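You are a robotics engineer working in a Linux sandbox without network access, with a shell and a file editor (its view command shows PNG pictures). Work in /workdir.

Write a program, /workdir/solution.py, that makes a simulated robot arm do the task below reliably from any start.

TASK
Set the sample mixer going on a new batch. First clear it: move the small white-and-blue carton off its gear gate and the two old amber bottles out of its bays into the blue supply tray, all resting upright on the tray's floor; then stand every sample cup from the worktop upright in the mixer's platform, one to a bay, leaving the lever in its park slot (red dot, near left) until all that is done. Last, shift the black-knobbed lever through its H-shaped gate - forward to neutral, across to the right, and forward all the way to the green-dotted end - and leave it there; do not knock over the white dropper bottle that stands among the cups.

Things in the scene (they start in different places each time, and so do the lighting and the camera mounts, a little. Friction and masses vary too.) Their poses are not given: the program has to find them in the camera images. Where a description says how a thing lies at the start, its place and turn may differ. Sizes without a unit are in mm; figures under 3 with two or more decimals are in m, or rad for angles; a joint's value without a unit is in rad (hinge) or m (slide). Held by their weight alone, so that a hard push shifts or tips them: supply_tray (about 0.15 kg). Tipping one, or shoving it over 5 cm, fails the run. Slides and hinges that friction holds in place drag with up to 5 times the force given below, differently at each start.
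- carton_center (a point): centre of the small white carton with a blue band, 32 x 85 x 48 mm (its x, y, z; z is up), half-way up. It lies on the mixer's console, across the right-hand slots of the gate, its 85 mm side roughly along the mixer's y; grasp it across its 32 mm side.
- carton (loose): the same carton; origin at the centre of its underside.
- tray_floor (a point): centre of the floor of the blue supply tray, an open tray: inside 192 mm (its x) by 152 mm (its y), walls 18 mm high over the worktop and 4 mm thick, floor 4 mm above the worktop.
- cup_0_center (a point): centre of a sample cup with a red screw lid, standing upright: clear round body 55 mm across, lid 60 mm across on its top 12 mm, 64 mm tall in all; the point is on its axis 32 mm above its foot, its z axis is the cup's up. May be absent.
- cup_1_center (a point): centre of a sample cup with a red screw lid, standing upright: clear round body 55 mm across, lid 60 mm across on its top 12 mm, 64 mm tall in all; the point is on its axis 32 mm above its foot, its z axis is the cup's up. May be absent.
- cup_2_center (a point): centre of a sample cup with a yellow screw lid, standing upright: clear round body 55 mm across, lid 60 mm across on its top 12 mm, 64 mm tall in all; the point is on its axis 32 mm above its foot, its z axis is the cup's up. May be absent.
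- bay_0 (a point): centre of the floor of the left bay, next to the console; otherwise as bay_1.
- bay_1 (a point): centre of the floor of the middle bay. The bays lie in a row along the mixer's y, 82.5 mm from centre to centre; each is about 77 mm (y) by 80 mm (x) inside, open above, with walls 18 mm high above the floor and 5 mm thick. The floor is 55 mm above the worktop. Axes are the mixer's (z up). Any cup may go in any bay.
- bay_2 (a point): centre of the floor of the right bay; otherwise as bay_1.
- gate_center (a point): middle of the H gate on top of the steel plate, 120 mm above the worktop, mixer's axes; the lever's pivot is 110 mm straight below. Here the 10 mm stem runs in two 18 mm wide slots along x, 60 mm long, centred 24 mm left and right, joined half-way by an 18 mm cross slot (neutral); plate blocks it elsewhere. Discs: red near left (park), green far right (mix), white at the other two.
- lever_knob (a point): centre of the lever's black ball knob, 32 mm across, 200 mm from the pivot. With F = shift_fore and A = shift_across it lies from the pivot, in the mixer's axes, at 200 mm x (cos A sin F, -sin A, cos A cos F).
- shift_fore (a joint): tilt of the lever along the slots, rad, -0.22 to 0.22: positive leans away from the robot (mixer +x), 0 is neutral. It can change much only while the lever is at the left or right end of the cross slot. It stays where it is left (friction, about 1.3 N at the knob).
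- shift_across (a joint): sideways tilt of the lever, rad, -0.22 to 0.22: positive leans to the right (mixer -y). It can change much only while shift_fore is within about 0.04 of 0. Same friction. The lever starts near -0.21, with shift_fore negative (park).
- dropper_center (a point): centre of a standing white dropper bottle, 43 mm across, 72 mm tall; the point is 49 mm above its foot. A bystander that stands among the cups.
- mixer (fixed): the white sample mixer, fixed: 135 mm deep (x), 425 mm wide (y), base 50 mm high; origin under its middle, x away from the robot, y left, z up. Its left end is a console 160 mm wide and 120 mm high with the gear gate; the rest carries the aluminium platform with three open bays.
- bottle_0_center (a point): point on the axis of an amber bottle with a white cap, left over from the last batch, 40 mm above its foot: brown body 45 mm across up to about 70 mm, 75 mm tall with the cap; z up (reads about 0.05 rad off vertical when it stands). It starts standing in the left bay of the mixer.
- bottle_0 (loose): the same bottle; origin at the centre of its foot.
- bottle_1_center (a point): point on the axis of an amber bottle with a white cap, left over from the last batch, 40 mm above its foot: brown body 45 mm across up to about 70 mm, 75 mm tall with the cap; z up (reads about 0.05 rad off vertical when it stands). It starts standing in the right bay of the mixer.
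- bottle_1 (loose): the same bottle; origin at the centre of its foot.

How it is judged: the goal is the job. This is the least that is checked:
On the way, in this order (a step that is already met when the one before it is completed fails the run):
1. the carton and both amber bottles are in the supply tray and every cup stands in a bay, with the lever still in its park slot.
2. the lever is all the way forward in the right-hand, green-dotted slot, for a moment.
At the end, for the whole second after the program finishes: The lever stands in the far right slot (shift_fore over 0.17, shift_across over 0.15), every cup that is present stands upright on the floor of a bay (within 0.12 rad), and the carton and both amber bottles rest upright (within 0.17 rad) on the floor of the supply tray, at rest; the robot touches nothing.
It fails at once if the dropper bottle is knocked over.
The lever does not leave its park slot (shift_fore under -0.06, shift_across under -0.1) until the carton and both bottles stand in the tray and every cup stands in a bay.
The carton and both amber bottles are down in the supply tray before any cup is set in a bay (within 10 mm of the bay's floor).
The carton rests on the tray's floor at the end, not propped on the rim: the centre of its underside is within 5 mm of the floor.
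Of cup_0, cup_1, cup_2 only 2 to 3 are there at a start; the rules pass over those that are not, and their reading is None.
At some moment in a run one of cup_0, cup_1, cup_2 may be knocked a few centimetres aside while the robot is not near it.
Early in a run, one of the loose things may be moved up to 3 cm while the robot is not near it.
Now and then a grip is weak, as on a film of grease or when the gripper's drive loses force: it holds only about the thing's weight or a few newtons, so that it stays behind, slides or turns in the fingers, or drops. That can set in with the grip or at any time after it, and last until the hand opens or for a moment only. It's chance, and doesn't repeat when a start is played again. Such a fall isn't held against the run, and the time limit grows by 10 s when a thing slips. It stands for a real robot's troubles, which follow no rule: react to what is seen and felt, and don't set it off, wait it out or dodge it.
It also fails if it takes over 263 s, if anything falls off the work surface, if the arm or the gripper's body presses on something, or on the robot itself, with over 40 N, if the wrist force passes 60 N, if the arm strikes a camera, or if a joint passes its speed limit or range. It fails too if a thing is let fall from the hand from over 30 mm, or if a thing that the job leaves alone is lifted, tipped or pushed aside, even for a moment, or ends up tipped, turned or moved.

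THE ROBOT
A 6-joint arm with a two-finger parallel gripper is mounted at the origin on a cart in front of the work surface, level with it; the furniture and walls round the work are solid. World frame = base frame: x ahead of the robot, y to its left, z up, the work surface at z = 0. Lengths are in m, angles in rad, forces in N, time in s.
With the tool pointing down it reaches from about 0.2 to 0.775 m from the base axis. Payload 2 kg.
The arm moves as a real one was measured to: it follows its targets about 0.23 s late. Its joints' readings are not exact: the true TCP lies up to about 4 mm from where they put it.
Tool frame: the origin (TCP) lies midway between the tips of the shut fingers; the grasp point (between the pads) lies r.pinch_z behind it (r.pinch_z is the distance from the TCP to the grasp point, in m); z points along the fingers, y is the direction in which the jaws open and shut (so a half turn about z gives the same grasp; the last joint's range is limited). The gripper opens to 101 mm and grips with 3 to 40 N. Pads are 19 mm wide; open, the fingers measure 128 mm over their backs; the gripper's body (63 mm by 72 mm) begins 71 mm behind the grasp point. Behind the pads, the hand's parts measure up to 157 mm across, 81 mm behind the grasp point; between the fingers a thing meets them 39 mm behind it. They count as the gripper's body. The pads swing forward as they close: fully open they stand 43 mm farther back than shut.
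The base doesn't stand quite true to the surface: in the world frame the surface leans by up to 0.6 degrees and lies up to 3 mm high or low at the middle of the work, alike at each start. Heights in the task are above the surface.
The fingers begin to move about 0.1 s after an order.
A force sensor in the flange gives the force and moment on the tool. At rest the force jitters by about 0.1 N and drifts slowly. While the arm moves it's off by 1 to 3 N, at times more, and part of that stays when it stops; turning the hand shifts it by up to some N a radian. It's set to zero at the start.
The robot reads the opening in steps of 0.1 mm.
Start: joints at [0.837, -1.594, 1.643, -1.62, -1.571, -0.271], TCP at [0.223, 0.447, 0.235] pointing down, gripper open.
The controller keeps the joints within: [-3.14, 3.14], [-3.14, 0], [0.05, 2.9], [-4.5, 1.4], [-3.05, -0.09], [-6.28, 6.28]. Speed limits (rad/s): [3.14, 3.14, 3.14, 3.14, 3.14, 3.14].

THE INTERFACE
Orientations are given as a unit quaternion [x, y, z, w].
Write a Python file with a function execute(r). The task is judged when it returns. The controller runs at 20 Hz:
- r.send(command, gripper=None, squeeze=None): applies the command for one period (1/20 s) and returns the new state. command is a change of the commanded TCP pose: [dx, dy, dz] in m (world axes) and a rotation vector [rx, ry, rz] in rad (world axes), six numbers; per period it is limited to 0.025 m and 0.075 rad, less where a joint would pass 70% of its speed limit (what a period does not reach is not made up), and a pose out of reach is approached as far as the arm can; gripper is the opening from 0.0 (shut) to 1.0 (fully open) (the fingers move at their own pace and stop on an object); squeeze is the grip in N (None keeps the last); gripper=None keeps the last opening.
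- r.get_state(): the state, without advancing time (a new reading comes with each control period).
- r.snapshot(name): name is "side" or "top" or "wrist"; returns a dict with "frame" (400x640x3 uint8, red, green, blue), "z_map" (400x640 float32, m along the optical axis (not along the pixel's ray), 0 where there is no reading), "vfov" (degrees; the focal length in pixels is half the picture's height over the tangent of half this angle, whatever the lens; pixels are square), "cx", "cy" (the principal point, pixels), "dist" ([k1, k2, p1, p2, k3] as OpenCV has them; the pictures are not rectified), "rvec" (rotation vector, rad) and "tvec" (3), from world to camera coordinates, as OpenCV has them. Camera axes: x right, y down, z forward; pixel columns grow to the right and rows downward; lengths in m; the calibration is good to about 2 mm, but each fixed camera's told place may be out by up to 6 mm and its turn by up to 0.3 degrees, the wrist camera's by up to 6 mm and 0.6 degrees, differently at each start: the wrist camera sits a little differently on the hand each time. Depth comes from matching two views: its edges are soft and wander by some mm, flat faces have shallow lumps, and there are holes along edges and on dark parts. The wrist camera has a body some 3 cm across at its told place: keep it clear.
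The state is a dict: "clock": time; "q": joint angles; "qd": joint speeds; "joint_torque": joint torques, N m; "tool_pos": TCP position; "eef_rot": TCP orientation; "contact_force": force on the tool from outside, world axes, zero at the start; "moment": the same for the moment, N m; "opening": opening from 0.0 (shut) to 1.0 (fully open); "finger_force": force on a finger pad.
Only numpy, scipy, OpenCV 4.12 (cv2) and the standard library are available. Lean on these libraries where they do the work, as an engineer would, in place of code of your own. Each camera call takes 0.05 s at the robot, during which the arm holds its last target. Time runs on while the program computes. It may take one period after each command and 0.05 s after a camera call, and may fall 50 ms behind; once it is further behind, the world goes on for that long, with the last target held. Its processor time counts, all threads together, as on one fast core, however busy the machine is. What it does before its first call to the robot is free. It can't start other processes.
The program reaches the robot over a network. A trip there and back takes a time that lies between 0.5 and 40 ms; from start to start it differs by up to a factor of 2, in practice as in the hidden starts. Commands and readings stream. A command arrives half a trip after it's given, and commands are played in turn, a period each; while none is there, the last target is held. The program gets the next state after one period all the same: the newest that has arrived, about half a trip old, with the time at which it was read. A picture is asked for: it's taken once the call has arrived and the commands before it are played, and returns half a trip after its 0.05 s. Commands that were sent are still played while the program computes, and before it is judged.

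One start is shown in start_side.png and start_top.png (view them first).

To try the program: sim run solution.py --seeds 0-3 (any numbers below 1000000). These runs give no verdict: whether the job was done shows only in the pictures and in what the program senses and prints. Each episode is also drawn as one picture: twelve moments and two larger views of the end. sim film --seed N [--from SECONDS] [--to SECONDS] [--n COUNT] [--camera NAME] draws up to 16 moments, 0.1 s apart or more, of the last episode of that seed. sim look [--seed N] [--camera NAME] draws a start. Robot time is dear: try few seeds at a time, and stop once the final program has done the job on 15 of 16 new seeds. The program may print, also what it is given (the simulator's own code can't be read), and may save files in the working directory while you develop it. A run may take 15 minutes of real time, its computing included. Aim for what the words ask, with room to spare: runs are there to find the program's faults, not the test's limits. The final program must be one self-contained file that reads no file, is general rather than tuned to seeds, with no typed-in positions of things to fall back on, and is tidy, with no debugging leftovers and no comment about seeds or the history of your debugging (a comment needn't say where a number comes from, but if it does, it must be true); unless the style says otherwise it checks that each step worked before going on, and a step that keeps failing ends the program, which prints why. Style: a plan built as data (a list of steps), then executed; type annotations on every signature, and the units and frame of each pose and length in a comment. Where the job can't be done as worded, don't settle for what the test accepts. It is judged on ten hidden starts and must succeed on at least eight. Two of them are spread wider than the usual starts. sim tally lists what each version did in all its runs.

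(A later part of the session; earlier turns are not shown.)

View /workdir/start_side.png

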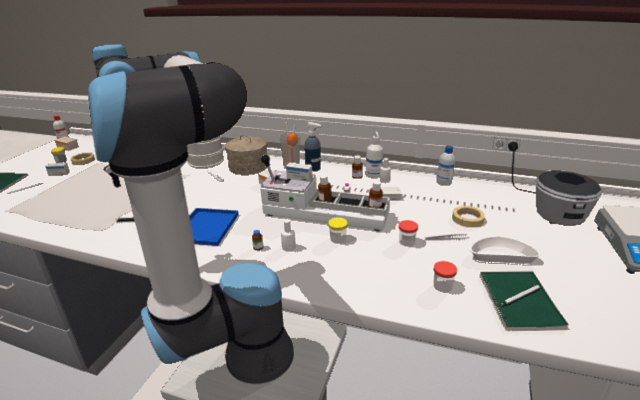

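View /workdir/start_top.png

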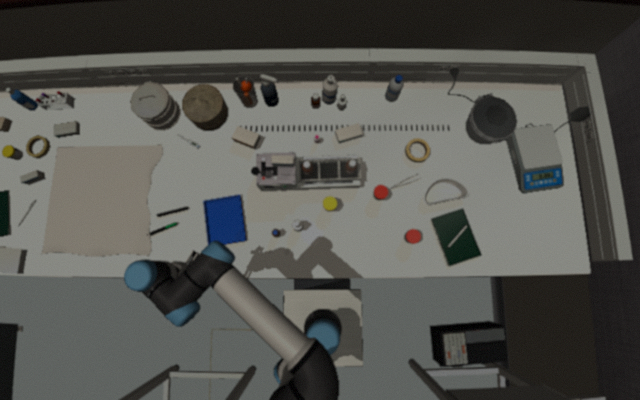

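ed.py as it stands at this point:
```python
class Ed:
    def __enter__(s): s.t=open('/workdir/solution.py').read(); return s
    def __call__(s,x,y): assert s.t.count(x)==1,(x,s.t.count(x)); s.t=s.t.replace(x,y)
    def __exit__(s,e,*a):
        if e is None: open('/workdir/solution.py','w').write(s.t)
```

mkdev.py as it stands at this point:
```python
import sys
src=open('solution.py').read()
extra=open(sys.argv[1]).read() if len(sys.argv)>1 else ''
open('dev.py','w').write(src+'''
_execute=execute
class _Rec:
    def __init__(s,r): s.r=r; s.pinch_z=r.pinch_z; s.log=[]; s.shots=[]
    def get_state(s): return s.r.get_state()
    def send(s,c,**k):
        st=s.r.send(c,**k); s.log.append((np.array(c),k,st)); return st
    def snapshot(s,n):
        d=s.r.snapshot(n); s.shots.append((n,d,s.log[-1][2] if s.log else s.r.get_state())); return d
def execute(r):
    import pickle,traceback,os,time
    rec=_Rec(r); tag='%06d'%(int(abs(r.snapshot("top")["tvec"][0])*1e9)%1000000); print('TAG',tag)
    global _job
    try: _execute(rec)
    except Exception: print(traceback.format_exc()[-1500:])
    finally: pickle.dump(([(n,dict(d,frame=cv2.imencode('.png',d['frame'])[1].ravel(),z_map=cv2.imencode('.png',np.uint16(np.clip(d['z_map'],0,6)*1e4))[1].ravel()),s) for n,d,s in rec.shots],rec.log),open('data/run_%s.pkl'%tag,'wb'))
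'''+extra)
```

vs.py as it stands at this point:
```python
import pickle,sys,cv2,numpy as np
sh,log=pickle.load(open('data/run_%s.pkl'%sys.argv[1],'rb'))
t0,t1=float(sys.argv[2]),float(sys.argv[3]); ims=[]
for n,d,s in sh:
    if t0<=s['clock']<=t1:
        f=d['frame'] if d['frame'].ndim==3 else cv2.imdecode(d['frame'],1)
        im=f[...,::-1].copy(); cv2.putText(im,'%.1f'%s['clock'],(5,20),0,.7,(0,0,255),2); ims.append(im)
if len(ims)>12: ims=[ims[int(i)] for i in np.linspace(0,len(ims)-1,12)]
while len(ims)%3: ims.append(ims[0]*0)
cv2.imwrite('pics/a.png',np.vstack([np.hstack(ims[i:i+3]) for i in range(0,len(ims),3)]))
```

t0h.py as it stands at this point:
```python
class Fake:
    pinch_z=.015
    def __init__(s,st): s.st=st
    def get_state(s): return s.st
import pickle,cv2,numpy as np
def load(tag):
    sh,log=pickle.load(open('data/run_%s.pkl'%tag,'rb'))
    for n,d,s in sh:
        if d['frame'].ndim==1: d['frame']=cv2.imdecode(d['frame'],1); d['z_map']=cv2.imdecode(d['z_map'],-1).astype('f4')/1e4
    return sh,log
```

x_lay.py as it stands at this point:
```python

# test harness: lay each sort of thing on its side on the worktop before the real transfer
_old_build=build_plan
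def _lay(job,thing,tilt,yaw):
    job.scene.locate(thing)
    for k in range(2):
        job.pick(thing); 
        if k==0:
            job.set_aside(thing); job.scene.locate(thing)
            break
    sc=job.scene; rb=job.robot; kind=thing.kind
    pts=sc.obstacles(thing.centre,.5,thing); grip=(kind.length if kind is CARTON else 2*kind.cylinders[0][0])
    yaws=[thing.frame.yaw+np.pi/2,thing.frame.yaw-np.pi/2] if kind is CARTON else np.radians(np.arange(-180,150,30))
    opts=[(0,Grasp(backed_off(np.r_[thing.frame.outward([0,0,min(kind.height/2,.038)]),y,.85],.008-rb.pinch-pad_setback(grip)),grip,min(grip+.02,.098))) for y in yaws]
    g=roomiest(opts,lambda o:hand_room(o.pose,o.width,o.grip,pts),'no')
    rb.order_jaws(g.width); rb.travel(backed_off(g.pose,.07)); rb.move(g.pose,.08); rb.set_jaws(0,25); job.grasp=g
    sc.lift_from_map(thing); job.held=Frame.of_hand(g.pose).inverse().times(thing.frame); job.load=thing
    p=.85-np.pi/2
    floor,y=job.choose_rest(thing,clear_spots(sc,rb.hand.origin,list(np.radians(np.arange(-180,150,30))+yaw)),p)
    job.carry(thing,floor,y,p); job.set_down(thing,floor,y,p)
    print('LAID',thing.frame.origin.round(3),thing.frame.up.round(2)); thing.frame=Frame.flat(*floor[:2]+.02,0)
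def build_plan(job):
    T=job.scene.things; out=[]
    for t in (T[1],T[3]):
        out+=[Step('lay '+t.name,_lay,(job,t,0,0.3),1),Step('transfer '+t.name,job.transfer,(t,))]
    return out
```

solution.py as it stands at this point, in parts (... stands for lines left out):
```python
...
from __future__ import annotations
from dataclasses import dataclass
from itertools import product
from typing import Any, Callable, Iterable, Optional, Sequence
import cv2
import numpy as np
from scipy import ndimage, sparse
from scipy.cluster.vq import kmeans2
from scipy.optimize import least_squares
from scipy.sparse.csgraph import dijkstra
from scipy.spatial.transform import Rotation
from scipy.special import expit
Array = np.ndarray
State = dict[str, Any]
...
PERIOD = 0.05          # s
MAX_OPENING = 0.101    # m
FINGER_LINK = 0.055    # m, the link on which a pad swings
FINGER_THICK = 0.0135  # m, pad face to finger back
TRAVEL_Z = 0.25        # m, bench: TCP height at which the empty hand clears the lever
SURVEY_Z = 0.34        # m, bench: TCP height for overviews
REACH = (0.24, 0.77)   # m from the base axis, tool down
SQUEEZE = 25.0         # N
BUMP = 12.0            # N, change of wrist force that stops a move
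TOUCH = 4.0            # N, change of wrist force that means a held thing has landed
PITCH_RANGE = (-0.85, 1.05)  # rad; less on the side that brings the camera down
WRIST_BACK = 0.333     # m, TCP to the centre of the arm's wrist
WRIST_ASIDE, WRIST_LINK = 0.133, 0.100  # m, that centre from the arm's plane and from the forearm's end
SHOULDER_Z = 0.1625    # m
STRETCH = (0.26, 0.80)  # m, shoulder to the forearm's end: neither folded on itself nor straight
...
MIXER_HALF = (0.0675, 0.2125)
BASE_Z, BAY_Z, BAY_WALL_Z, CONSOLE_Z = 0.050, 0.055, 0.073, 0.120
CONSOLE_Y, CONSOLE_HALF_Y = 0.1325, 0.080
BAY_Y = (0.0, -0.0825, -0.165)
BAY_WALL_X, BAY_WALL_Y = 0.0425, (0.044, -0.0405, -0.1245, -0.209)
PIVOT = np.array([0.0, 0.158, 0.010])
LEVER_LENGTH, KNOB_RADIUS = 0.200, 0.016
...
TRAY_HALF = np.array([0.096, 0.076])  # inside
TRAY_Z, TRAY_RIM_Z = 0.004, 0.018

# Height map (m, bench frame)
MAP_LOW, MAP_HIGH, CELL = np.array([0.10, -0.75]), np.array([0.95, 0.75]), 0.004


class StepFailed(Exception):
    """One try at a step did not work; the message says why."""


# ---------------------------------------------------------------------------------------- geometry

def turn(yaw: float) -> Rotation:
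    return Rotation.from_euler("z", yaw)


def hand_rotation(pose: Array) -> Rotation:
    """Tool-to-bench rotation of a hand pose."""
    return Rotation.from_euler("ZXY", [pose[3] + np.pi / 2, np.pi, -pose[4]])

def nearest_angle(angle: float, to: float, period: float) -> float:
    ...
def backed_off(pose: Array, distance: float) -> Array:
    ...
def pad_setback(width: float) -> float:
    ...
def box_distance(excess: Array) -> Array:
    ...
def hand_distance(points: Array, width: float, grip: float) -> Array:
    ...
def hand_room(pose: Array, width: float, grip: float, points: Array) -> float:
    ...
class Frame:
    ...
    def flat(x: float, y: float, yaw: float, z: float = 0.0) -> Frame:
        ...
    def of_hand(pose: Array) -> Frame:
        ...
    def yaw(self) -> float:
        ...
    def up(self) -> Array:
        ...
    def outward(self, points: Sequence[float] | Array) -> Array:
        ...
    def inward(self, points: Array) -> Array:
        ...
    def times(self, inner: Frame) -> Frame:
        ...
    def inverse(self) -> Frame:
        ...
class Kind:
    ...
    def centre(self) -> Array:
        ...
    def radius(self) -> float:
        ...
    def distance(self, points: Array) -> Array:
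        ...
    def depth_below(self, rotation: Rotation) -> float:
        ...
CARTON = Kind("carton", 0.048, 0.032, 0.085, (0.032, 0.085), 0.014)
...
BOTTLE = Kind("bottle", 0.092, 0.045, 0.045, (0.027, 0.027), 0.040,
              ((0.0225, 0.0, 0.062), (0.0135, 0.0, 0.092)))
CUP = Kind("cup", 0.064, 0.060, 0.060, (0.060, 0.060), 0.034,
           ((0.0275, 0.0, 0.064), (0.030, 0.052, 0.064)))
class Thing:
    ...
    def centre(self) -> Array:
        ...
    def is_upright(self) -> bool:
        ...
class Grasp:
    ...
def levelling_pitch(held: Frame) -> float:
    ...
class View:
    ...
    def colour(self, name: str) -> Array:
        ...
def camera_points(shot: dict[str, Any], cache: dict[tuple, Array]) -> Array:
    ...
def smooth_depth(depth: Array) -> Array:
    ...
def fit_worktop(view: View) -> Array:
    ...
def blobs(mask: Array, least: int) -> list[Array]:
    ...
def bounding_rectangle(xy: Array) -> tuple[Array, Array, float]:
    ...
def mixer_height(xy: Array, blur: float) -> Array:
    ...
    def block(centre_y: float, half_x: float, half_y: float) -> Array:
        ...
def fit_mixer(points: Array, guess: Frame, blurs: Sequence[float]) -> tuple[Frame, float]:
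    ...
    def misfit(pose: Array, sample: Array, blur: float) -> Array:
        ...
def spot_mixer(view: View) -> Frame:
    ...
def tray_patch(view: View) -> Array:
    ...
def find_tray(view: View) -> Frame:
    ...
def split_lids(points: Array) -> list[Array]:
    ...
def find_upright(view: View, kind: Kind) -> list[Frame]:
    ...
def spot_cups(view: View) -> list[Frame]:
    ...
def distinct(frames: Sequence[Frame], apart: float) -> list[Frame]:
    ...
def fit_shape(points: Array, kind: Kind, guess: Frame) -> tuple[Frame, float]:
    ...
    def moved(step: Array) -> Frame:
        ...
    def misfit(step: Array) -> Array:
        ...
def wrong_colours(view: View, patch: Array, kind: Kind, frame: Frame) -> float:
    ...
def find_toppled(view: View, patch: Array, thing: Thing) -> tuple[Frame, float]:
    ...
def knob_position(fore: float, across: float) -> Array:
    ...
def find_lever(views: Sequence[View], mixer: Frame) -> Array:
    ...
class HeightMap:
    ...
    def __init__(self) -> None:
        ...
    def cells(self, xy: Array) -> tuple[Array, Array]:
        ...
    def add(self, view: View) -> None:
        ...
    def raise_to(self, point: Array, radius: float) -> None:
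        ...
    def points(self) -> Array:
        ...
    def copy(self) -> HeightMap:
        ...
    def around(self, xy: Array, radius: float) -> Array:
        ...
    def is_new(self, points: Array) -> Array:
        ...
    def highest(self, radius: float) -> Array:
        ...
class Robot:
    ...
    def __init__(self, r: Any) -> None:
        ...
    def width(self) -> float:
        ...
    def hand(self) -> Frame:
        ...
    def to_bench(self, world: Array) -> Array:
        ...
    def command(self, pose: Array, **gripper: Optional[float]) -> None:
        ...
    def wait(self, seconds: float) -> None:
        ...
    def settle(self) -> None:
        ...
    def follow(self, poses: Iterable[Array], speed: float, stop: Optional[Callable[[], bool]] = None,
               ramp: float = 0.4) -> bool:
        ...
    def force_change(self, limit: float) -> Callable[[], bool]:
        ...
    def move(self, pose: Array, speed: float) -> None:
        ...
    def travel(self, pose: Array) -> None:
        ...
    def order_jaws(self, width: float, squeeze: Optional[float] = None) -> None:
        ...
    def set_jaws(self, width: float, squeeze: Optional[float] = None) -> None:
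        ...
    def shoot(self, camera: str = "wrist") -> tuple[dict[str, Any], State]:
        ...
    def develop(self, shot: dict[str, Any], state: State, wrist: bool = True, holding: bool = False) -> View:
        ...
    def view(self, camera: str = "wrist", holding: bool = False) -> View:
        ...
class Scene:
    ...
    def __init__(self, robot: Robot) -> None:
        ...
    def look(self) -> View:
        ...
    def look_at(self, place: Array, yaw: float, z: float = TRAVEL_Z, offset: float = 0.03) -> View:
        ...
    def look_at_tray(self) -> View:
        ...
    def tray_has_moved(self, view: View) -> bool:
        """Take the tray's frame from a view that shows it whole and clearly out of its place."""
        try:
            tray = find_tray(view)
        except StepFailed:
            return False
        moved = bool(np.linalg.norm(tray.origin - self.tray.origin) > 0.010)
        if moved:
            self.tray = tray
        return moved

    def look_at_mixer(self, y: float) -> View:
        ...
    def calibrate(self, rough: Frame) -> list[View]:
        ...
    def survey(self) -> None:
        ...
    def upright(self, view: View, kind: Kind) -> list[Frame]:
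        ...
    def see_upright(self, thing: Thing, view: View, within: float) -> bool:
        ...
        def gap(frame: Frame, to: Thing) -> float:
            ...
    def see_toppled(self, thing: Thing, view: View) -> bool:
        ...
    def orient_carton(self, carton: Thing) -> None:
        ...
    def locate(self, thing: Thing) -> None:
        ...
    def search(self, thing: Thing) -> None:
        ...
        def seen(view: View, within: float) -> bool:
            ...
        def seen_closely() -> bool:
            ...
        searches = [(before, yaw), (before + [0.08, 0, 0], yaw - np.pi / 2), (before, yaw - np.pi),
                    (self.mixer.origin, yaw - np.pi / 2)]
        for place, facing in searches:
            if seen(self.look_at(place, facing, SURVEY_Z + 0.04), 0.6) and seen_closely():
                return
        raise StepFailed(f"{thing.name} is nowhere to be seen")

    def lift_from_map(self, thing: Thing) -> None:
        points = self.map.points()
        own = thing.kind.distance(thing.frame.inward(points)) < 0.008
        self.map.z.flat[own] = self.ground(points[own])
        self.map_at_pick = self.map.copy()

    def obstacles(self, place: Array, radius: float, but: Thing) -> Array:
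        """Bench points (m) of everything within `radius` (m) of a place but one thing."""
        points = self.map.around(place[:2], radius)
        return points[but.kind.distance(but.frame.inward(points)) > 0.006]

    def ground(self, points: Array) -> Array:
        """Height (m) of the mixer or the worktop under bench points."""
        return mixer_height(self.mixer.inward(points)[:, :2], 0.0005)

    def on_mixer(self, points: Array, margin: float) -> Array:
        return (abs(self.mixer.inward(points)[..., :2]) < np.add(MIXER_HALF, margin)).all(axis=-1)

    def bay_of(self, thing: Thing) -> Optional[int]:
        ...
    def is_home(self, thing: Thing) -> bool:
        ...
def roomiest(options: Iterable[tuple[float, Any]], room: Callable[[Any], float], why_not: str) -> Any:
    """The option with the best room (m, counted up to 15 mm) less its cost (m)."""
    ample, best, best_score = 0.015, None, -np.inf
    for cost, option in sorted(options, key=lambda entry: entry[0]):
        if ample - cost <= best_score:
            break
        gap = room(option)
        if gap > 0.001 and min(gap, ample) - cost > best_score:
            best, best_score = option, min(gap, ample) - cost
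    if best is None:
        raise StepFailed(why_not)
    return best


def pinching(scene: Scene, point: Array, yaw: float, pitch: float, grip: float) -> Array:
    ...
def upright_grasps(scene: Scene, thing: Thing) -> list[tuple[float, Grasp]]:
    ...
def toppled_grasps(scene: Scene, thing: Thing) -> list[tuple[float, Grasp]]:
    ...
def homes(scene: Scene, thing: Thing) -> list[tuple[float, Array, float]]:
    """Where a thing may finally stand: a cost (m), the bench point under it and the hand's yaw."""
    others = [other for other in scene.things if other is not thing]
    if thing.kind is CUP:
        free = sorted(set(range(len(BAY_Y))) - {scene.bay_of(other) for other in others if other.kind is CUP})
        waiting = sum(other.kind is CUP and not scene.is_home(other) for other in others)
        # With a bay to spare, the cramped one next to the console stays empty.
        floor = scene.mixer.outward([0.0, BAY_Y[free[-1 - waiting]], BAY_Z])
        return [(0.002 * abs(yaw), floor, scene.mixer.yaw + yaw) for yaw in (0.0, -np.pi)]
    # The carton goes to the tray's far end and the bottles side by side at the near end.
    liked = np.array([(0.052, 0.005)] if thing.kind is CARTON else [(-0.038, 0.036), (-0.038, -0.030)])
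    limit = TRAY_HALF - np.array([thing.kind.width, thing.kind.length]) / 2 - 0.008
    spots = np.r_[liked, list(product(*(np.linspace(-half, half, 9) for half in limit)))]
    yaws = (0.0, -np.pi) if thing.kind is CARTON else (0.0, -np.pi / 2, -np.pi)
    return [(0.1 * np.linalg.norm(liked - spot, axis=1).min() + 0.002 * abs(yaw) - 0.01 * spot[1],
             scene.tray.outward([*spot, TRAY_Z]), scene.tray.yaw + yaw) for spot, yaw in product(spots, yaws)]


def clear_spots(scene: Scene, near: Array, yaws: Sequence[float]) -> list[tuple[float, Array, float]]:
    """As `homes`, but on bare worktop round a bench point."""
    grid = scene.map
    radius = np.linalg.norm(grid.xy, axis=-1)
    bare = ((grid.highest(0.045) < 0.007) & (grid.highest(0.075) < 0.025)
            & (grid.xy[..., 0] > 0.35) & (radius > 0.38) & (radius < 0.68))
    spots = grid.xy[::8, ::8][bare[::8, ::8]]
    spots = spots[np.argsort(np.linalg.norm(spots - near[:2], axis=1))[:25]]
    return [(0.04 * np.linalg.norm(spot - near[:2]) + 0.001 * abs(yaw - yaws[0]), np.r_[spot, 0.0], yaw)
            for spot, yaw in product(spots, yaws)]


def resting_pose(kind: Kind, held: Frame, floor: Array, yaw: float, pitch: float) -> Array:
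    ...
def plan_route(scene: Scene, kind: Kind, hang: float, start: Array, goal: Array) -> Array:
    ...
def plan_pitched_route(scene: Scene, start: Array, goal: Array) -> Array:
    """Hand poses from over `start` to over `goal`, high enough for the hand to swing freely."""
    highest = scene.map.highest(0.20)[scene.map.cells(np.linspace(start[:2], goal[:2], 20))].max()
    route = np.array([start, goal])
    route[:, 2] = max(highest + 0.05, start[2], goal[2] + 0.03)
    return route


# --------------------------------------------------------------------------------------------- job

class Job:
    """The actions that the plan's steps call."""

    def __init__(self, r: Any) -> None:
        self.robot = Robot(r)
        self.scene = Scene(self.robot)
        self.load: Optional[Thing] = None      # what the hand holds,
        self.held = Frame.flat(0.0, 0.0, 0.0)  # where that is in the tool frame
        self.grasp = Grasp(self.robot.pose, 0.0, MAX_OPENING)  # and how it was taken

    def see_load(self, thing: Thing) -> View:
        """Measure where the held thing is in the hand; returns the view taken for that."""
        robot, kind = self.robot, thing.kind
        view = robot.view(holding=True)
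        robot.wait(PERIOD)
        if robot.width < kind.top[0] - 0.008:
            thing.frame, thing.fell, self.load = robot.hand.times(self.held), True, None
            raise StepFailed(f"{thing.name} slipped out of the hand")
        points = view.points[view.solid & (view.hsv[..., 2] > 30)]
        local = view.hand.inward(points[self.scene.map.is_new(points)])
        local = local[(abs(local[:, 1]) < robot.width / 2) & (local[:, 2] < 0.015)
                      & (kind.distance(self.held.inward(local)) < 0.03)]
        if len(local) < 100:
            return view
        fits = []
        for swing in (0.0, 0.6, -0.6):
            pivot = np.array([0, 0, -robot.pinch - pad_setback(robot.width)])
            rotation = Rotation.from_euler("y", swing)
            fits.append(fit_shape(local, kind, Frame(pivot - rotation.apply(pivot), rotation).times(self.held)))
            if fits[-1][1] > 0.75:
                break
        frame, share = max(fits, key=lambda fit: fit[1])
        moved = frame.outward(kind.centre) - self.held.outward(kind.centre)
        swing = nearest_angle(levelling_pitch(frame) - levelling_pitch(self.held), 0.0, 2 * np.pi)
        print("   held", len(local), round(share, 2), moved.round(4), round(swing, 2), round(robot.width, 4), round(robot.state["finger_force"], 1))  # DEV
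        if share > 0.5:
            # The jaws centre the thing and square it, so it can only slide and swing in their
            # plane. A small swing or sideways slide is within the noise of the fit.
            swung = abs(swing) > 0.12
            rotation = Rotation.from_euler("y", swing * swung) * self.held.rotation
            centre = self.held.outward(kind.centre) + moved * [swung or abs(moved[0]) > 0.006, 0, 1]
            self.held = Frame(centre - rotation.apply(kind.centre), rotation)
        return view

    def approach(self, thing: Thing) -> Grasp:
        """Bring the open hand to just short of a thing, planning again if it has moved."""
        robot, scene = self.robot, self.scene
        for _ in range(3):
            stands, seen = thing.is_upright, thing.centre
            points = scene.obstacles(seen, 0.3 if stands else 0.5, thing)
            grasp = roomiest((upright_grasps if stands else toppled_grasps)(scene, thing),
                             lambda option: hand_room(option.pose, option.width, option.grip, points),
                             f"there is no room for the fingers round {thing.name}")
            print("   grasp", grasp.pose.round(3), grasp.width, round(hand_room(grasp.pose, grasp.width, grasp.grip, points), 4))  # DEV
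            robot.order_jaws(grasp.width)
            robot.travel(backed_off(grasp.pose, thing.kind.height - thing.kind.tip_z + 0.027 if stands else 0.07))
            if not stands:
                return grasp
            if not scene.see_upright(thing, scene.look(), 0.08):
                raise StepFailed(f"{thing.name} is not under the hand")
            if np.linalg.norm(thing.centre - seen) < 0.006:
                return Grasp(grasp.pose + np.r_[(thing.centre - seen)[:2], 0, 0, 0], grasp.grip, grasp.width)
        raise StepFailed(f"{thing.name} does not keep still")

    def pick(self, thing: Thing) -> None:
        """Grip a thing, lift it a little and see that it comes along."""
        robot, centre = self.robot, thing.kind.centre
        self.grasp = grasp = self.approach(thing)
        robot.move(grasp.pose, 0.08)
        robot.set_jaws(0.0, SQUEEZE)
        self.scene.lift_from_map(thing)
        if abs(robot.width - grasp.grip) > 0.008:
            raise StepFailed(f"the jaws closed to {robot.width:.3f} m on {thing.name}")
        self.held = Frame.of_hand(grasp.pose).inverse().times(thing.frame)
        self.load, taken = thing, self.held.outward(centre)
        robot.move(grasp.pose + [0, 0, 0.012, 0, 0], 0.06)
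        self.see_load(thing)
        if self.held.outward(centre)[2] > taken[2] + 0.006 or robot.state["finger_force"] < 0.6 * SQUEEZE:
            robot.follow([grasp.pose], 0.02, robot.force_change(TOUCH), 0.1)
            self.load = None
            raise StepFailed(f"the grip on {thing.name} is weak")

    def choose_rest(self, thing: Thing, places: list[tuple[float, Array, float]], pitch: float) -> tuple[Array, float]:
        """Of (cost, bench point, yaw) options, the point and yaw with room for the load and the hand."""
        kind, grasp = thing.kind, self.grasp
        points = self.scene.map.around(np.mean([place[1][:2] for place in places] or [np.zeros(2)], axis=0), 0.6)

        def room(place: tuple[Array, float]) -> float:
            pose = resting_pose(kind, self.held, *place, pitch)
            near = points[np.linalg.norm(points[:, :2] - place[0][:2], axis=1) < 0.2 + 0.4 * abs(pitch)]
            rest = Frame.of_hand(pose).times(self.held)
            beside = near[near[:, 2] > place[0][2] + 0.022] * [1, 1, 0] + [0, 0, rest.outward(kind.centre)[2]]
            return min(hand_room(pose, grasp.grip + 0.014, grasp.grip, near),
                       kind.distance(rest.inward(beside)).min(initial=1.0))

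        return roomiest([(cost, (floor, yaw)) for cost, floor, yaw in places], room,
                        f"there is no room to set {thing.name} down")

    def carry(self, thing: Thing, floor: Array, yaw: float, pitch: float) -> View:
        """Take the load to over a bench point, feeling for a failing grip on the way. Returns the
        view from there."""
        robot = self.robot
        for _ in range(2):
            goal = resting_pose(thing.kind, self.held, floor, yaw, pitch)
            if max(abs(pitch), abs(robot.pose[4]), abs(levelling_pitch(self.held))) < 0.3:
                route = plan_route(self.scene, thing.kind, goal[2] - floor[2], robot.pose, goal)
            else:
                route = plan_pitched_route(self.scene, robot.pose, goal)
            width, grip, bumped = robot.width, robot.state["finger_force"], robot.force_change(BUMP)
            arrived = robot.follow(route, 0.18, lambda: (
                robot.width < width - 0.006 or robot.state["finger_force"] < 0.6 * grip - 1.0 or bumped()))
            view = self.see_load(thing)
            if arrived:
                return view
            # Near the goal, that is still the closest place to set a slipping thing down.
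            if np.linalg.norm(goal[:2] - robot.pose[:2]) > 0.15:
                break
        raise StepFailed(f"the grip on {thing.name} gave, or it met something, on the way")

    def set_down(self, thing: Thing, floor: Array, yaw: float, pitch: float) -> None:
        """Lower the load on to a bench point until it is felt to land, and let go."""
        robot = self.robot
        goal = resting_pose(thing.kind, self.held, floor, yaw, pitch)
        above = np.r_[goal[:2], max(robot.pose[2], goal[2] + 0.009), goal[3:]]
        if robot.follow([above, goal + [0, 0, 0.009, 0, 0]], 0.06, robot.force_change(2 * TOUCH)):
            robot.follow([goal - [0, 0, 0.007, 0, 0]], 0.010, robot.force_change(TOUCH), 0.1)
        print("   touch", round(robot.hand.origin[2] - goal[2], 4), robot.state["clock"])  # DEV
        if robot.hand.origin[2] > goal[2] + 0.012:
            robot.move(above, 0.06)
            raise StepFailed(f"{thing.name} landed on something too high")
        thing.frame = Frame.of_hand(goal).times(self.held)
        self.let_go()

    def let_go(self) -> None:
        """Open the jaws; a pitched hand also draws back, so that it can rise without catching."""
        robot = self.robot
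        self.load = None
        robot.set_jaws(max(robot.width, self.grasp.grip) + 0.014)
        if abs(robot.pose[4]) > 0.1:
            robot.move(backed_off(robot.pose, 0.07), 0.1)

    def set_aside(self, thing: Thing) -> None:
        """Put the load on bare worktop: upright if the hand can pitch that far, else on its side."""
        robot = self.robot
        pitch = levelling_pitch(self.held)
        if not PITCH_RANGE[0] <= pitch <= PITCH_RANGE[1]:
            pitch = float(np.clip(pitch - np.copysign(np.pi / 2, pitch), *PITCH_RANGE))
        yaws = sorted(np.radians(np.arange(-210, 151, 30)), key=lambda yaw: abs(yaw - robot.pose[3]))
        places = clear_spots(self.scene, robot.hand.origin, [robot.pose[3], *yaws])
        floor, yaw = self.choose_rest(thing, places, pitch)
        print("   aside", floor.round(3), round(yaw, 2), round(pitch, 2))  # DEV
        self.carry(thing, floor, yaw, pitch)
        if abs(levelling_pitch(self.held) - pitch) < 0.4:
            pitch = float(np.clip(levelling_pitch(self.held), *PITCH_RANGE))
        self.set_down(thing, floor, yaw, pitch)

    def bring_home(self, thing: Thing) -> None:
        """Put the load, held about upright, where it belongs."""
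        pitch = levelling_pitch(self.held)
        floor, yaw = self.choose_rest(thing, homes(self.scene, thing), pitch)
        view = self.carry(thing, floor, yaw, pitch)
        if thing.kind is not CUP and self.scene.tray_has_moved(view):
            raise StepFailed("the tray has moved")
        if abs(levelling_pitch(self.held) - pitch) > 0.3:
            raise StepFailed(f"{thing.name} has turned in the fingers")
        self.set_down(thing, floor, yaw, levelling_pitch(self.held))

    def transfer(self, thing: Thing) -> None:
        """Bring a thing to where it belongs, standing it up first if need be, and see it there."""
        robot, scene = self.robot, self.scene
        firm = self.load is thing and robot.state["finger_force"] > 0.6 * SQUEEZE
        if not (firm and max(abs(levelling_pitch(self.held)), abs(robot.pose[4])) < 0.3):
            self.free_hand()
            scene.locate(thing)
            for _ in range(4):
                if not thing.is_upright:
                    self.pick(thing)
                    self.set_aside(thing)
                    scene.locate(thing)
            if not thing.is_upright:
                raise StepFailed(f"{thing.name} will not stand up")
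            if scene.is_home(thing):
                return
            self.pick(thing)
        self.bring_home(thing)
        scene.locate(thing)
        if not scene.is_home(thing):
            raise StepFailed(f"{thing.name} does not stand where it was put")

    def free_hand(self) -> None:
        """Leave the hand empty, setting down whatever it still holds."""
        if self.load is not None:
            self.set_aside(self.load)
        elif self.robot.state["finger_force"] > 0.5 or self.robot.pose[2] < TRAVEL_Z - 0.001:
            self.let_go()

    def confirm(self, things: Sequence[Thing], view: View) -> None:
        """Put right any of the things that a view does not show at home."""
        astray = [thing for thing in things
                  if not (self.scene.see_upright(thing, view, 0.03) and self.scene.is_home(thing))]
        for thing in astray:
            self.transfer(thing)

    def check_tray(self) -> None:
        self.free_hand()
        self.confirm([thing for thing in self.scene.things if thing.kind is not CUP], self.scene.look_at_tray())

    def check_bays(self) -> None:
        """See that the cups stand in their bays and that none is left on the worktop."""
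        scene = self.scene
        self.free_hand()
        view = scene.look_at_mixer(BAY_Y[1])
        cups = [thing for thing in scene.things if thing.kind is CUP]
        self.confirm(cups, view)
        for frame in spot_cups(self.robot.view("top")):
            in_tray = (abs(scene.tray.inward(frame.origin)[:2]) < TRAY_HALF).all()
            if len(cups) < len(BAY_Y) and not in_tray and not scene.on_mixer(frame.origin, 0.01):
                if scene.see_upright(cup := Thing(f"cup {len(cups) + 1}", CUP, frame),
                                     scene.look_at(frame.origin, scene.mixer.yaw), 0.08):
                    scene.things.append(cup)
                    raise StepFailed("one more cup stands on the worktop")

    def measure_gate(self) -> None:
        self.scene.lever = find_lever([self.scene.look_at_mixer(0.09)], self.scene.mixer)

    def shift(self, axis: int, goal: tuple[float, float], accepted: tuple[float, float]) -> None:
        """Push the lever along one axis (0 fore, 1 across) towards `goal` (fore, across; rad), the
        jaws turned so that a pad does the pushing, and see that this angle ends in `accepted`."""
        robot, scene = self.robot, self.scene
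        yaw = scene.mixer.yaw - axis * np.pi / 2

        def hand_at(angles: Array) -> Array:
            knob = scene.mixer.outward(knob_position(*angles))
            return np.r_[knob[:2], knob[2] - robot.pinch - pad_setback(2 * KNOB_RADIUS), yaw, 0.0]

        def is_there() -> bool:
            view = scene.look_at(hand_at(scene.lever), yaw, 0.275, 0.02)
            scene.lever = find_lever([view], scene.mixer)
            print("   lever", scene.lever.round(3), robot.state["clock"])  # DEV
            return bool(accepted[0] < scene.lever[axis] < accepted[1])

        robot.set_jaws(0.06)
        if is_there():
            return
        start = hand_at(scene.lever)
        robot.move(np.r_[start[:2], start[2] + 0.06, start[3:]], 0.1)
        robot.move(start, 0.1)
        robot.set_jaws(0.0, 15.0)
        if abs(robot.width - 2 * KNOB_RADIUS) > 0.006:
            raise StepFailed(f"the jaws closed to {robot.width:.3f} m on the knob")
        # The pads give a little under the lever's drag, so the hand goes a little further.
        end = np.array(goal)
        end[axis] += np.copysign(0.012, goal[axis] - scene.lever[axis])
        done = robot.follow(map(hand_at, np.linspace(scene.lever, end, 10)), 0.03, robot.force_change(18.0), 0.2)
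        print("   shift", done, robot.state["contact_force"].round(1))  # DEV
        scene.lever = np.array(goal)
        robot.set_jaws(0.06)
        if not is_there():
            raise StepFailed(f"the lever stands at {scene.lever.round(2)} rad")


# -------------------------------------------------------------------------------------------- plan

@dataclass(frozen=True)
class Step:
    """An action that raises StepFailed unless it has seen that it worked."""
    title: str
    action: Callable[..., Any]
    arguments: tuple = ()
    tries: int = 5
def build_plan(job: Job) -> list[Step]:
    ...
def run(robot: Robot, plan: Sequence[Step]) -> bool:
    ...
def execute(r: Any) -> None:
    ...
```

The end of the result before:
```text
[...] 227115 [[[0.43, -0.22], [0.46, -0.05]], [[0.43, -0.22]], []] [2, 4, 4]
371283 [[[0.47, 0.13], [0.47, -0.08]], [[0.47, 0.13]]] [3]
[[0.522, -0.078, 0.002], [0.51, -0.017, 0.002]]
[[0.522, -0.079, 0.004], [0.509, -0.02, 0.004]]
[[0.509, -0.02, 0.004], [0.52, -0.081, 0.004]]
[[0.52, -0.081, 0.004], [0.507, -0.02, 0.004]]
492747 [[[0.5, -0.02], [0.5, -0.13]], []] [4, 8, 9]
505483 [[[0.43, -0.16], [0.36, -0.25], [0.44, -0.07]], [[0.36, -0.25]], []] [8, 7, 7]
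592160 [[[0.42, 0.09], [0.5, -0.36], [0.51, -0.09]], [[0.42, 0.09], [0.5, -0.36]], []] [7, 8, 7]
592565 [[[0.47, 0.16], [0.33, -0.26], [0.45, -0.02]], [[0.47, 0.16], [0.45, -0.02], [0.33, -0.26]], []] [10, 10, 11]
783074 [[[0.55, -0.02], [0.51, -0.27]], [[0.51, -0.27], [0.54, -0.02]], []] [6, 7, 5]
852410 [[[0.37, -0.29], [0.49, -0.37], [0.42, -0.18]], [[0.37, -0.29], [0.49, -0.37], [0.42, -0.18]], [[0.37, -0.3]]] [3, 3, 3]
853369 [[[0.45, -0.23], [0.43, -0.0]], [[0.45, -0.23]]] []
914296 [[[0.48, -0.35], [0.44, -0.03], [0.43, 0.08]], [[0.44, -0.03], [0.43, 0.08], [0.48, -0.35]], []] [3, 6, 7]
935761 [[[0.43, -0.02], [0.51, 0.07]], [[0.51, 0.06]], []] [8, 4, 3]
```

```bash
cd /workdir; python3 - <<'E'
from ed import Ed
with Ed() as rep:
    rep("self.tray.origin) > 0.010)","self.tray.origin) > 0.016)")
    rep("[(0.052, 0.005)]","[(0.047, 0.005)]")
E
cat > x_mix.py <<'E'

_ug=upright_grasps
def upright_grasps(scene,thing):
    o=_ug(scene,thing)
    return [x for x in o if x[1].pose[4]!=0] if thing.name in('bottle 2','cup 1') else o
'''DROP'''
E
cat x_drop.py >> x_mix.py; sed -i "s/^DROP=.*/DROP={'cup 2':26,'cup 3':34}/" x_mix.py; python3 mkdev.py x_mix.py; cp dev.py devd.py
sed -i 's/for t in (T\[1\],T\[3\])/for t in (T[4],)/; s/y,.85\]/y,pp]/; s/ for y in yaws\]/ for y in yaws for pp in (.8,)]/; s/p=.85-np.pi/p=.8-np.pi/' x_lay.py;  python3 mkdev.py x_lay.py; cp dev.py devl.py;  sim run devd.py --seeds 17 | grep -v -e lever -e shift; sim run devl.py --seeds 14
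```

```text
seed 17: ran (120.13 s, 3.88 s of it while the program computed)
  peaks (forces smoothed over 0.04 s; joint_speed as a share of its limit): {'wrist_N': 21.36, 'joint_speed': 0.4}
  printed:
    TAG 592160
     11.1 s  done: survey the scene
       grasp [ 0.655  0.113  0.13  -0.004  0.   ] 0.052000000000000005 0.0114
       held 7233 1.0 [-0.0007 -0.      0.0003] 0.0 0.0316 22.9
       held 7156 1.0 [-0.0009 -0.0005 -0.0001] 0.0 0.0316 22.9
       touch -0.0 23.5
     25.7 s  done: move carton 1 to the tray
       grasp [ 0.653  0.018  0.088 -0.028  0.   ] 0.065 0.0206
       held 4115 1.0 [-0.0034 -0.0009  0.0007] -0.05 0.0431 24.0
       held 4188 1.0 [-0.0033 -0.0004  0.0001] -0.05 0.0431 24.0
       touch 0.0002 41.0583
     43.2 s  done: move bottle 1 to the tray
       grasp [ 0.647 -0.167  0.09  -0.028  0.45 ] 0.065 0.0183
       held 7604 1.0 [-0.0024 -0.0001  0.0023] -0.02 0.0435 24.0
       held 7678 1.0 [-0.0024  0.0001  0.0001] -0.01 0.0435 24.0
       touch -0.0012 63.925
     71.4 s  done: move bottle 2 to the tray
     72.6 s  done: check the tray
     75.2 s  done: measure the bays
       grasp [ 0.432  0.08   0.027 -0.029  0.45 ] 0.08 0.0328
       held 8602 1.0 [-0.0017  0.0001  0.0013] -0.03 0.0592 26.7
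       held 8605 1.0 [-0.0015 -0.      0.0002] -0.03 0.0592 26.7
       touch -0.0017 94.2833
    101.5 s  done: stand cup 1 in a bay
       grasp [ 0.52  -0.095  0.024 -0.815  0.   ] 0.08 0.018
       held 8781 1.0 [-0.0018 -0.0003  0.0006] 0.0 0.0592 26.7
    DROP [ 0.591 -0.084  0.121] 109.7917
    110.7 s  try 1 to stand cup 2 in a bay failed: cup 2 slipped out of the hand
       toppled 3157 0.99 [ 0.638 -0.059  0.078] [0.9  0.08 0.43]
    113.1 s  try 2 to stand cup 2 in a bay failed: there is no room for the fingers round cup 2
       toppled 2772 0.99 [ 0.638 -0.058  0.077] [0.9  0.08 0.42]
    114.8 s  try 3 to stand cup 2 in a bay failed: there is no room for the fingers round cup 2
       toppled 2702 0.98 [ 0.638 -0.058  0.078] [0.9  0.09 0.42]
    116.2 s  try 4 to stand cup 2 in a bay failed: there is no room for the fingers round cup 2
       toppled 2719 0.99 [ 0.638 -0.058  0.077] [0.9  0.08 0.42]
    117.6 s  try 5 to stand cup 2 in a bay failed: there is no room for the fingers round cup 2
    Stopping: could not stand cup 2 in a bay.
seed 17 drawn, picture: /workdir/pics/film_24_17.png
1 run
seed 14: ran (140.73 s, 2.7 s of it while the program computed)
  peaks (forces smoothed over 0.04 s; joint_speed as a share of its limit): {'wrist_N': 16.21, 'joint_speed': 0.39}
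  printed:
    TAG 783074
     11.2 s  done: survey the scene
       grasp [ 0.513 -0.275  0.024  0.057  0.   ] 0.08 0.0354
       held 8823 0.97 [-0.0006 -0.0006  0.0004] 0.0 0.0592 26.7
       aside [ 0.518 -0.268  0.   ] 0.06 -0.0
       held 8852 0.97 [-0.0006 -0.0002  0.    ] -0.0 0.0592 26.7
       touch 0.0014 23.0333
       held 8850 0.97 [-0.0009 -0.0002  0.0023] -0.12 0.0557 25.0
       touch -0.0057 42.9417
    LAID [ 0.527 -0.298  0.03 ] [-0.29  0.95  0.12]
     44.9 s  done: lay cup 2
       toppled 2117 0.99 [ 0.295 -0.344  0.026] [-0.48  0.87  0.09]
       toppled 1933 0.99 [ 0.297 -0.345  0.027] [-0.5   0.86  0.1 ]
       grasp [ 0.281 -0.318  0.013  0.525  0.   ] 0.077 0.0219
       held 8251 0.97 [ 0.0004 -0.0003  0.0002] -0.02 0.0541 25.7
       aside [ 0.358 -0.332  0.   ] 0.53 0.1
       held 8291 0.96 [ 0.0002 -0.0001 -0.0001] -0.02 0.0541 25.7
       touch 0.0017 64.5667
       toppled 1936 1.0 [ 0.374 -0.36   0.026] [-0.48  0.87  0.09]
       grasp [ 0.358 -0.332  0.012  0.507  0.   ] 0.077 0.0214
       held 8173 0.97 [-0.     -0.0003  0.0043] 0.01 0.0537 34.8
       aside [ 0.358 -0.3    0.   ] 0.51 0.09
       held 8009 0.99 [ 0.0001 -0.0001  0.    ] 0.01 0.0537 34.9
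       touch 0.0012 78.4833
       toppled 1961 0.99 [ 0.374 -0.329  0.026] [-0.46  0.88  0.1 ]
       grasp [ 0.359 -0.301  0.012  0.486  0.   ] 0.077 0.0216
       held 8172 0.97 [ 0.0004 -0.0002  0.0005] -0.01 0.0541 25.6
       aside [ 0.358 -0.3    0.   ] 0.49 0.1
     87.8 s  try 1 to transfer cup 2 failed: cup 2 slipped out of the hand
       toppled 1814 0.98 [ 0.384 -0.351  0.027] [-0.44  0.89  0.09]
       grasp [ 0.37  -0.322  0.012  0.463  0.   ] 0.077 0.0218
       held 8430 0.97 [ 0.0011 -0.0002  0.0007] 0.0 0.0541 25.6
       aside [ 0.358 -0.364  0.   ] 0.46 0.09
       held 8071 0.97 [ 0.0013 -0.0004  0.    ] 0.0 0.0541 25.6
       touch 0.0012 100.5417
       toppled 1954 0.99 [ 0.373 -0.393  0.026] [-0.46  0.89  0.09]
       grasp [ 0.363 -0.372  0.014 -2.666 -0.524] 0.077 0.0172
       held 10081 0.99 [-0.0002 -0.0004 -0.0005] -0.01 0.0542 25.8
       aside [ 0.358 -0.364  0.   ] -1.57 0.96
       held 9979 0.99 [-0.0004 -0.0002 -0.    ] -0.0 0.0542 25.8
       touch 0.0013 118.4583
       grasp [ 0.358 -0.365  0.025  0.057  0.   ] 0.08 0.0361
       held 8875 0.97 [-0.0012 -0.      0.0005] -0.0 0.0592 26.7
       held 8703 0.97 [-0.0006 -0.0004  0.0001] -0.0 0.0592 26.7
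       touch 0.0008 136.825
    138.8 s  done: transfer cup 2
    The mixer is loaded and in gear.
seed 14 drawn, picture: /workdir/pics/film_25_14.png
1 run
```

```bash
cd /workdir; python3 vs.py 592160 110 114; cat > t9.py <<'E'
import solution as S,sys
from t0h import *
sh,log=load('592160')
class Rep:
    pinch_z=.015
    def __init__(s): s.i=0;s.k=0
    def get_state(s): return sh[0][2]
    def send(s,c,**k): s.i+=1; return log[min(s.i-1,len(log)-1)][2]
    def snapshot(s,n): s.k+=1; return sh[s.k-1][1]
job=S.Job(Rep()); sc=job.scene; rb=job.robot; sc.survey()
for n,d,s in sh[6:]:
    if n=='wrist' and s['finger_force']<1 and abs(s['clock']-110.7)>.5:
        v=rb.develop(d,s)
        if s['clock']<110: sc.map.add(v); sc.map_at_pick=sc.map.copy()
        else: sc.map.add(v); break
th=sc.things[4]; th.frame=S.Frame.flat(.64,-.06,0,.06); print(sc.see_toppled(th,v), sc.mixer.inward(th.centre))
pts=sc.obstacles(th.centre,.5,th)
res=[]
for c,g in S.toppled_grasps(sc,th):
    r=S.hand_room(g.pose,g.width,g.grip,pts); h=S.Frame.of_hand(g.pose); d=S.hand_distance(h.inward(pts),g.width,g.grip); p=pts[d.argmin()]
    res.append((round(r,4),round(c,3),g.pose.round(3).tolist(),g.width,sc.mixer.inward(p).round(3).tolist(),h.inward(p).round(3).tolist()))
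for x in sorted(res)[::-1][:12]: print(x)
E
python3 t9.py
```

View /workdir/pics/a.png

```text
   toppled 3157 0.99 [ 0.638 -0.059  0.078] [0.9  0.07 0.42]
True [ 0.01726247 -0.06500098  0.09106507]
(-0.0009, np.float64(0.014), [0.664, -0.057, 0.085, 1.651, -0.524], 0.067, [0.019, -0.021, 0.12], [0.009, 0.044, -0.036])
(-0.0009, 0.014, [0.664, -0.057, 0.085, -1.491, 0.524], 0.067, [0.019, -0.021, 0.12], [-0.009, -0.044, -0.036])
(-0.0009, 0.012, [0.661, -0.057, 0.08, -1.491, 0.524], 0.067, [0.019, -0.021, 0.12], [-0.009, -0.044, -0.041])
(-0.0009, np.float64(0.011), [0.661, -0.057, 0.08, 1.651, -0.524], 0.067, [0.019, -0.021, 0.12], [0.009, 0.044, -0.041])
(-0.0015, np.float64(0.033), [0.673, -0.056, 0.087, 1.651, 1.047], 0.077, [-0.021, -0.014, 0.121], [-0.009, 0.055, -0.051])
(-0.0025, np.float64(0.036), [0.673, -0.056, 0.087, 1.651, 1.047], 0.067, [-0.017, -0.018, 0.119], [-0.01, 0.051, -0.046])
(-0.0027, np.float64(0.032), [0.673, -0.056, 0.087, 1.651, 0.916], 0.077, [-0.013, -0.022, 0.12], [-0.007, 0.046, -0.045])
(-0.0032, np.float64(0.034), [0.672, -0.056, 0.085, 1.651, 0.654], 0.067, [-0.017, -0.018, 0.119], [0.006, 0.051, -0.047])
(-0.0032, np.float64(0.034), [0.672, -0.056, 0.085, -1.491, -0.654], 0.067, [-0.017, -0.018, 0.119], [-0.006, -0.051, -0.047])
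(-0.0032, np.float64(0.033), [0.665, -0.056, 0.084, -1.491, 0.262], 0.067, [0.019, -0.021, 0.12], [-0.001, -0.044, -0.037])
(-0.0032, np.float64(0.03), [0.664, -0.056, 0.079, -1.491, 0.262], 0.067, [0.019, -0.021, 0.12], [-0.001, -0.044, -0.042])
(-0.0032, 0.015, [0.665, -0.056, 0.084, 1.651, -0.262], 0.067, [0.019, -0.021, 0.12], [0.001, 0.044, -0.037])
```

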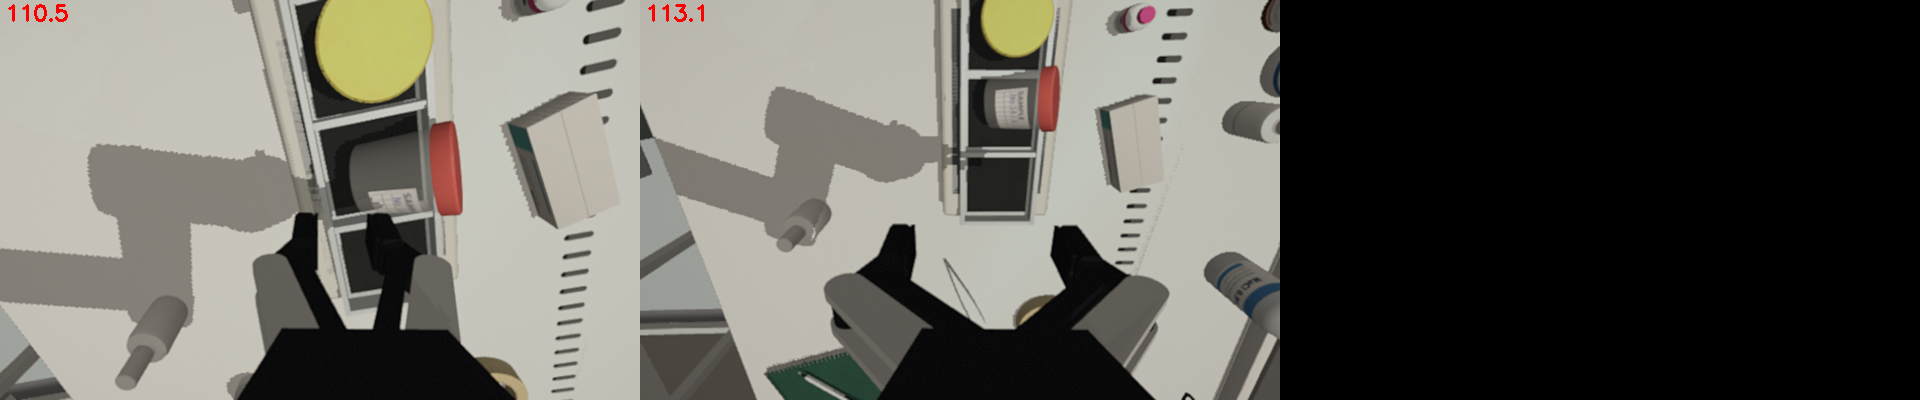

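```bash
cd /workdir; python3 - <<'E'
from ed import Ed
with Ed() as rep:
    rep('''says why."""

''','''says why."""


class NoRoom(StepFailed):
    """Everything that was considered would hit something."""

''')
    rep("        raise StepFailed(why_not)","        raise NoRoom(why_not)")
    rep('''    def lift_from_map(self, thing: Thing) -> None:
        points = self.map.points()
        own = thing.kind.distance(thing.frame.inward(points)) < 0.008
        self.map.z.flat[own] = self.ground(points[own])
        self.map_at_pick = self.map.copy()
''','''    def lift_from_map(self, thing: Thing) -> None:
        """Wipe a thing that is being picked from the map, and keep a copy in which to notice it,
        or any other fallen thing, later."""
        def wipe(grid: HeightMap, gone: Thing) -> None:
            points = grid.points()
            own = gone.kind.distance(gone.frame.inward(points)) < 0.008
            grid.z.flat[own] = self.ground(points[own])

        wipe(self.map, thing)
        self.map_at_pick = self.map.copy()
        for other in self.things:
            if other.fell:
                wipe(self.map_at_pick, other)
''')
    rep('''        floor = scene.mixer.outward([0.0, BAY_Y[free[-1 - waiting]], BAY_Z])
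        return [(0.002 * abs(yaw), floor, scene.mixer.yaw + yaw) for yaw in (0.0, -np.pi)]
''','''        return [(0.002 * abs(yaw) + 0.02 * (bay != free[-1 - waiting]),
                 scene.mixer.outward([0.0, BAY_Y[bay], BAY_Z]), scene.mixer.yaw + yaw)
                for bay, yaw in product(free, (0.0, -np.pi))]
''')
    rep("(grid.xy[..., 0] > 0.35) & (radius > 0.38)","(grid.xy[..., 0] > 0.38) & (radius > 0.42)")
    a=rep.t.index("        if not PITCH_RANGE[0] <= pitch <= PITCH_RANGE[1]:\n            pitch ="); b=rep.t.index("        floor, yaw = self.choose_rest(thing, places, pitch)")
    rep.t=rep.t[:a]+'''        yaws = [robot.pose[3], *np.radians(np.arange(-210, 151, 30))]
        if not PITCH_RANGE[0] <= pitch <= PITCH_RANGE[1]:
            pitch = float(np.clip(pitch - np.copysign(np.pi / 2, pitch), *PITCH_RANGE))
            # Lying across the arm's direction, it is within reach of a pitched hand next time.
            yaws = np.arctan2(robot.pose[1], robot.pose[0]) + np.array([0.0, -np.pi])
        places = clear_spots(self.scene, robot.hand.origin, yaws)
'''+rep.t[b:]
    rep('''    def transfer(self, thing: Thing) -> None:''','''    def take(self, thing: Thing) -> None:
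        """Pick a thing; if another of the job's things is in the fingers' way, move that aside."""
        try:
            self.pick(thing)
        except NoRoom:
            # What is in the tray stays there once the cups' turn has come.
            gaps = [(np.linalg.norm((other.centre - thing.centre)[:2]), other) for other in self.scene.things
                    if other is not thing and other.is_upright and (other.kind is CUP or thing.kind is not CUP)]
            gap, neighbour = min(gaps, key=lambda entry: entry[0], default=(np.inf, thing))
            if gap > 0.12:
                raise
            self.scene.locate(neighbour)
            self.pick(neighbour)
            self.set_aside(neighbour)
            self.scene.locate(neighbour)
            raise StepFailed(f"{neighbour.name} was in the way and has been moved aside") from None

    def transfer(self, thing: Thing) -> None:''')
    rep('''                    self.pick(thing)
                    self.set_aside(thing)''','''                    self.take(thing)
                    self.set_aside(thing)''')
    rep('''                return
            self.pick(thing)''','''                return
            self.take(thing)''')
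    rep('''        for thing in astray:
            self.transfer(thing)
''','''        for thing in astray:
            self.transfer(thing)
        if not all(self.scene.is_home(thing) for thing in things):
            raise StepFailed("something had to be moved out again")
''')
    rep("tries: int = 5","tries: int = 6")
E
sed -i "s/^DROP=.*/DROP={'cup 2':26}/" x_drop.py; python3 mkdev.py x_drop.py; cp dev.py devd.py;  sim run devd.py --seeds 17 | grep -v -e lever -e shift -e "held.* 1.0 "
```

```text
seed 17: ran (120.26 s, 2.23 s of it while the program computed)
  peaks (forces smoothed over 0.04 s; joint_speed as a share of its limit): {'wrist_N': 20.54, 'joint_speed': 0.48}
  printed:
    TAG 592160
     11.0 s  done: survey the scene
       grasp [ 0.655  0.113  0.13  -0.016  0.   ] 0.052000000000000005 0.0117
       touch -0.0001 23.5333
     25.7 s  done: move carton 1 to the tray
       grasp [ 0.652  0.018  0.088 -0.028  0.   ] 0.065 0.0208
       touch 0.0002 39.6417
     41.8 s  done: move bottle 1 to the tray
       grasp [ 0.648 -0.157  0.088 -0.028  0.   ] 0.065 0.0201
       touch 0.0004 57.175
     59.3 s  done: move bottle 2 to the tray
     60.5 s  done: check the tray
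     63.1 s  done: measure the bays
       grasp [ 0.433  0.091  0.025 -0.028  0.   ] 0.08 0.0356
       touch -0.0006 76.5417
     78.5 s  done: stand cup 1 in a bay
       grasp [ 0.52  -0.095  0.024 -0.814  0.   ] 0.08 0.0183
    DROP [ 0.591 -0.086  0.122] 86.85
     87.8 s  try 1 to stand cup 2 in a bay failed: cup 2 slipped out of the hand
       toppled 3078 0.99 [ 0.619 -0.064  0.079] [0.99 0.06 0.1 ]
       grasp [ 0.653  0.01   0.078 -0.028  0.   ] 0.08 0.0153
       aside [0.486 0.02  0.   ] -0.03 0.0
       touch 0.0003 102.4
    104.6 s  try 2 to stand cup 2 in a bay failed: cup 1 was in the way and has been moved aside
       toppled 2760 1.0 [ 0.619 -0.064  0.079] [0.99 0.08 0.09]
       grasp [ 0.647 -0.062  0.076  1.647 -0.524] 0.077 0.0078
    110.7 s  try 3 to stand cup 2 in a bay failed: the arm did not reach its target
    113.3 s  try 4 to stand cup 2 in a bay failed: the arm did not reach its target
    115.9 s  try 5 to stand cup 2 in a bay failed: the arm did not reach its target
    118.4 s  try 6 to stand cup 2 in a bay failed: the arm did not reach its target
    Stopping: could not stand cup 2 in a bay.
seed 17 drawn, picture: /workdir/pics/film_26_17.png
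1 run
```

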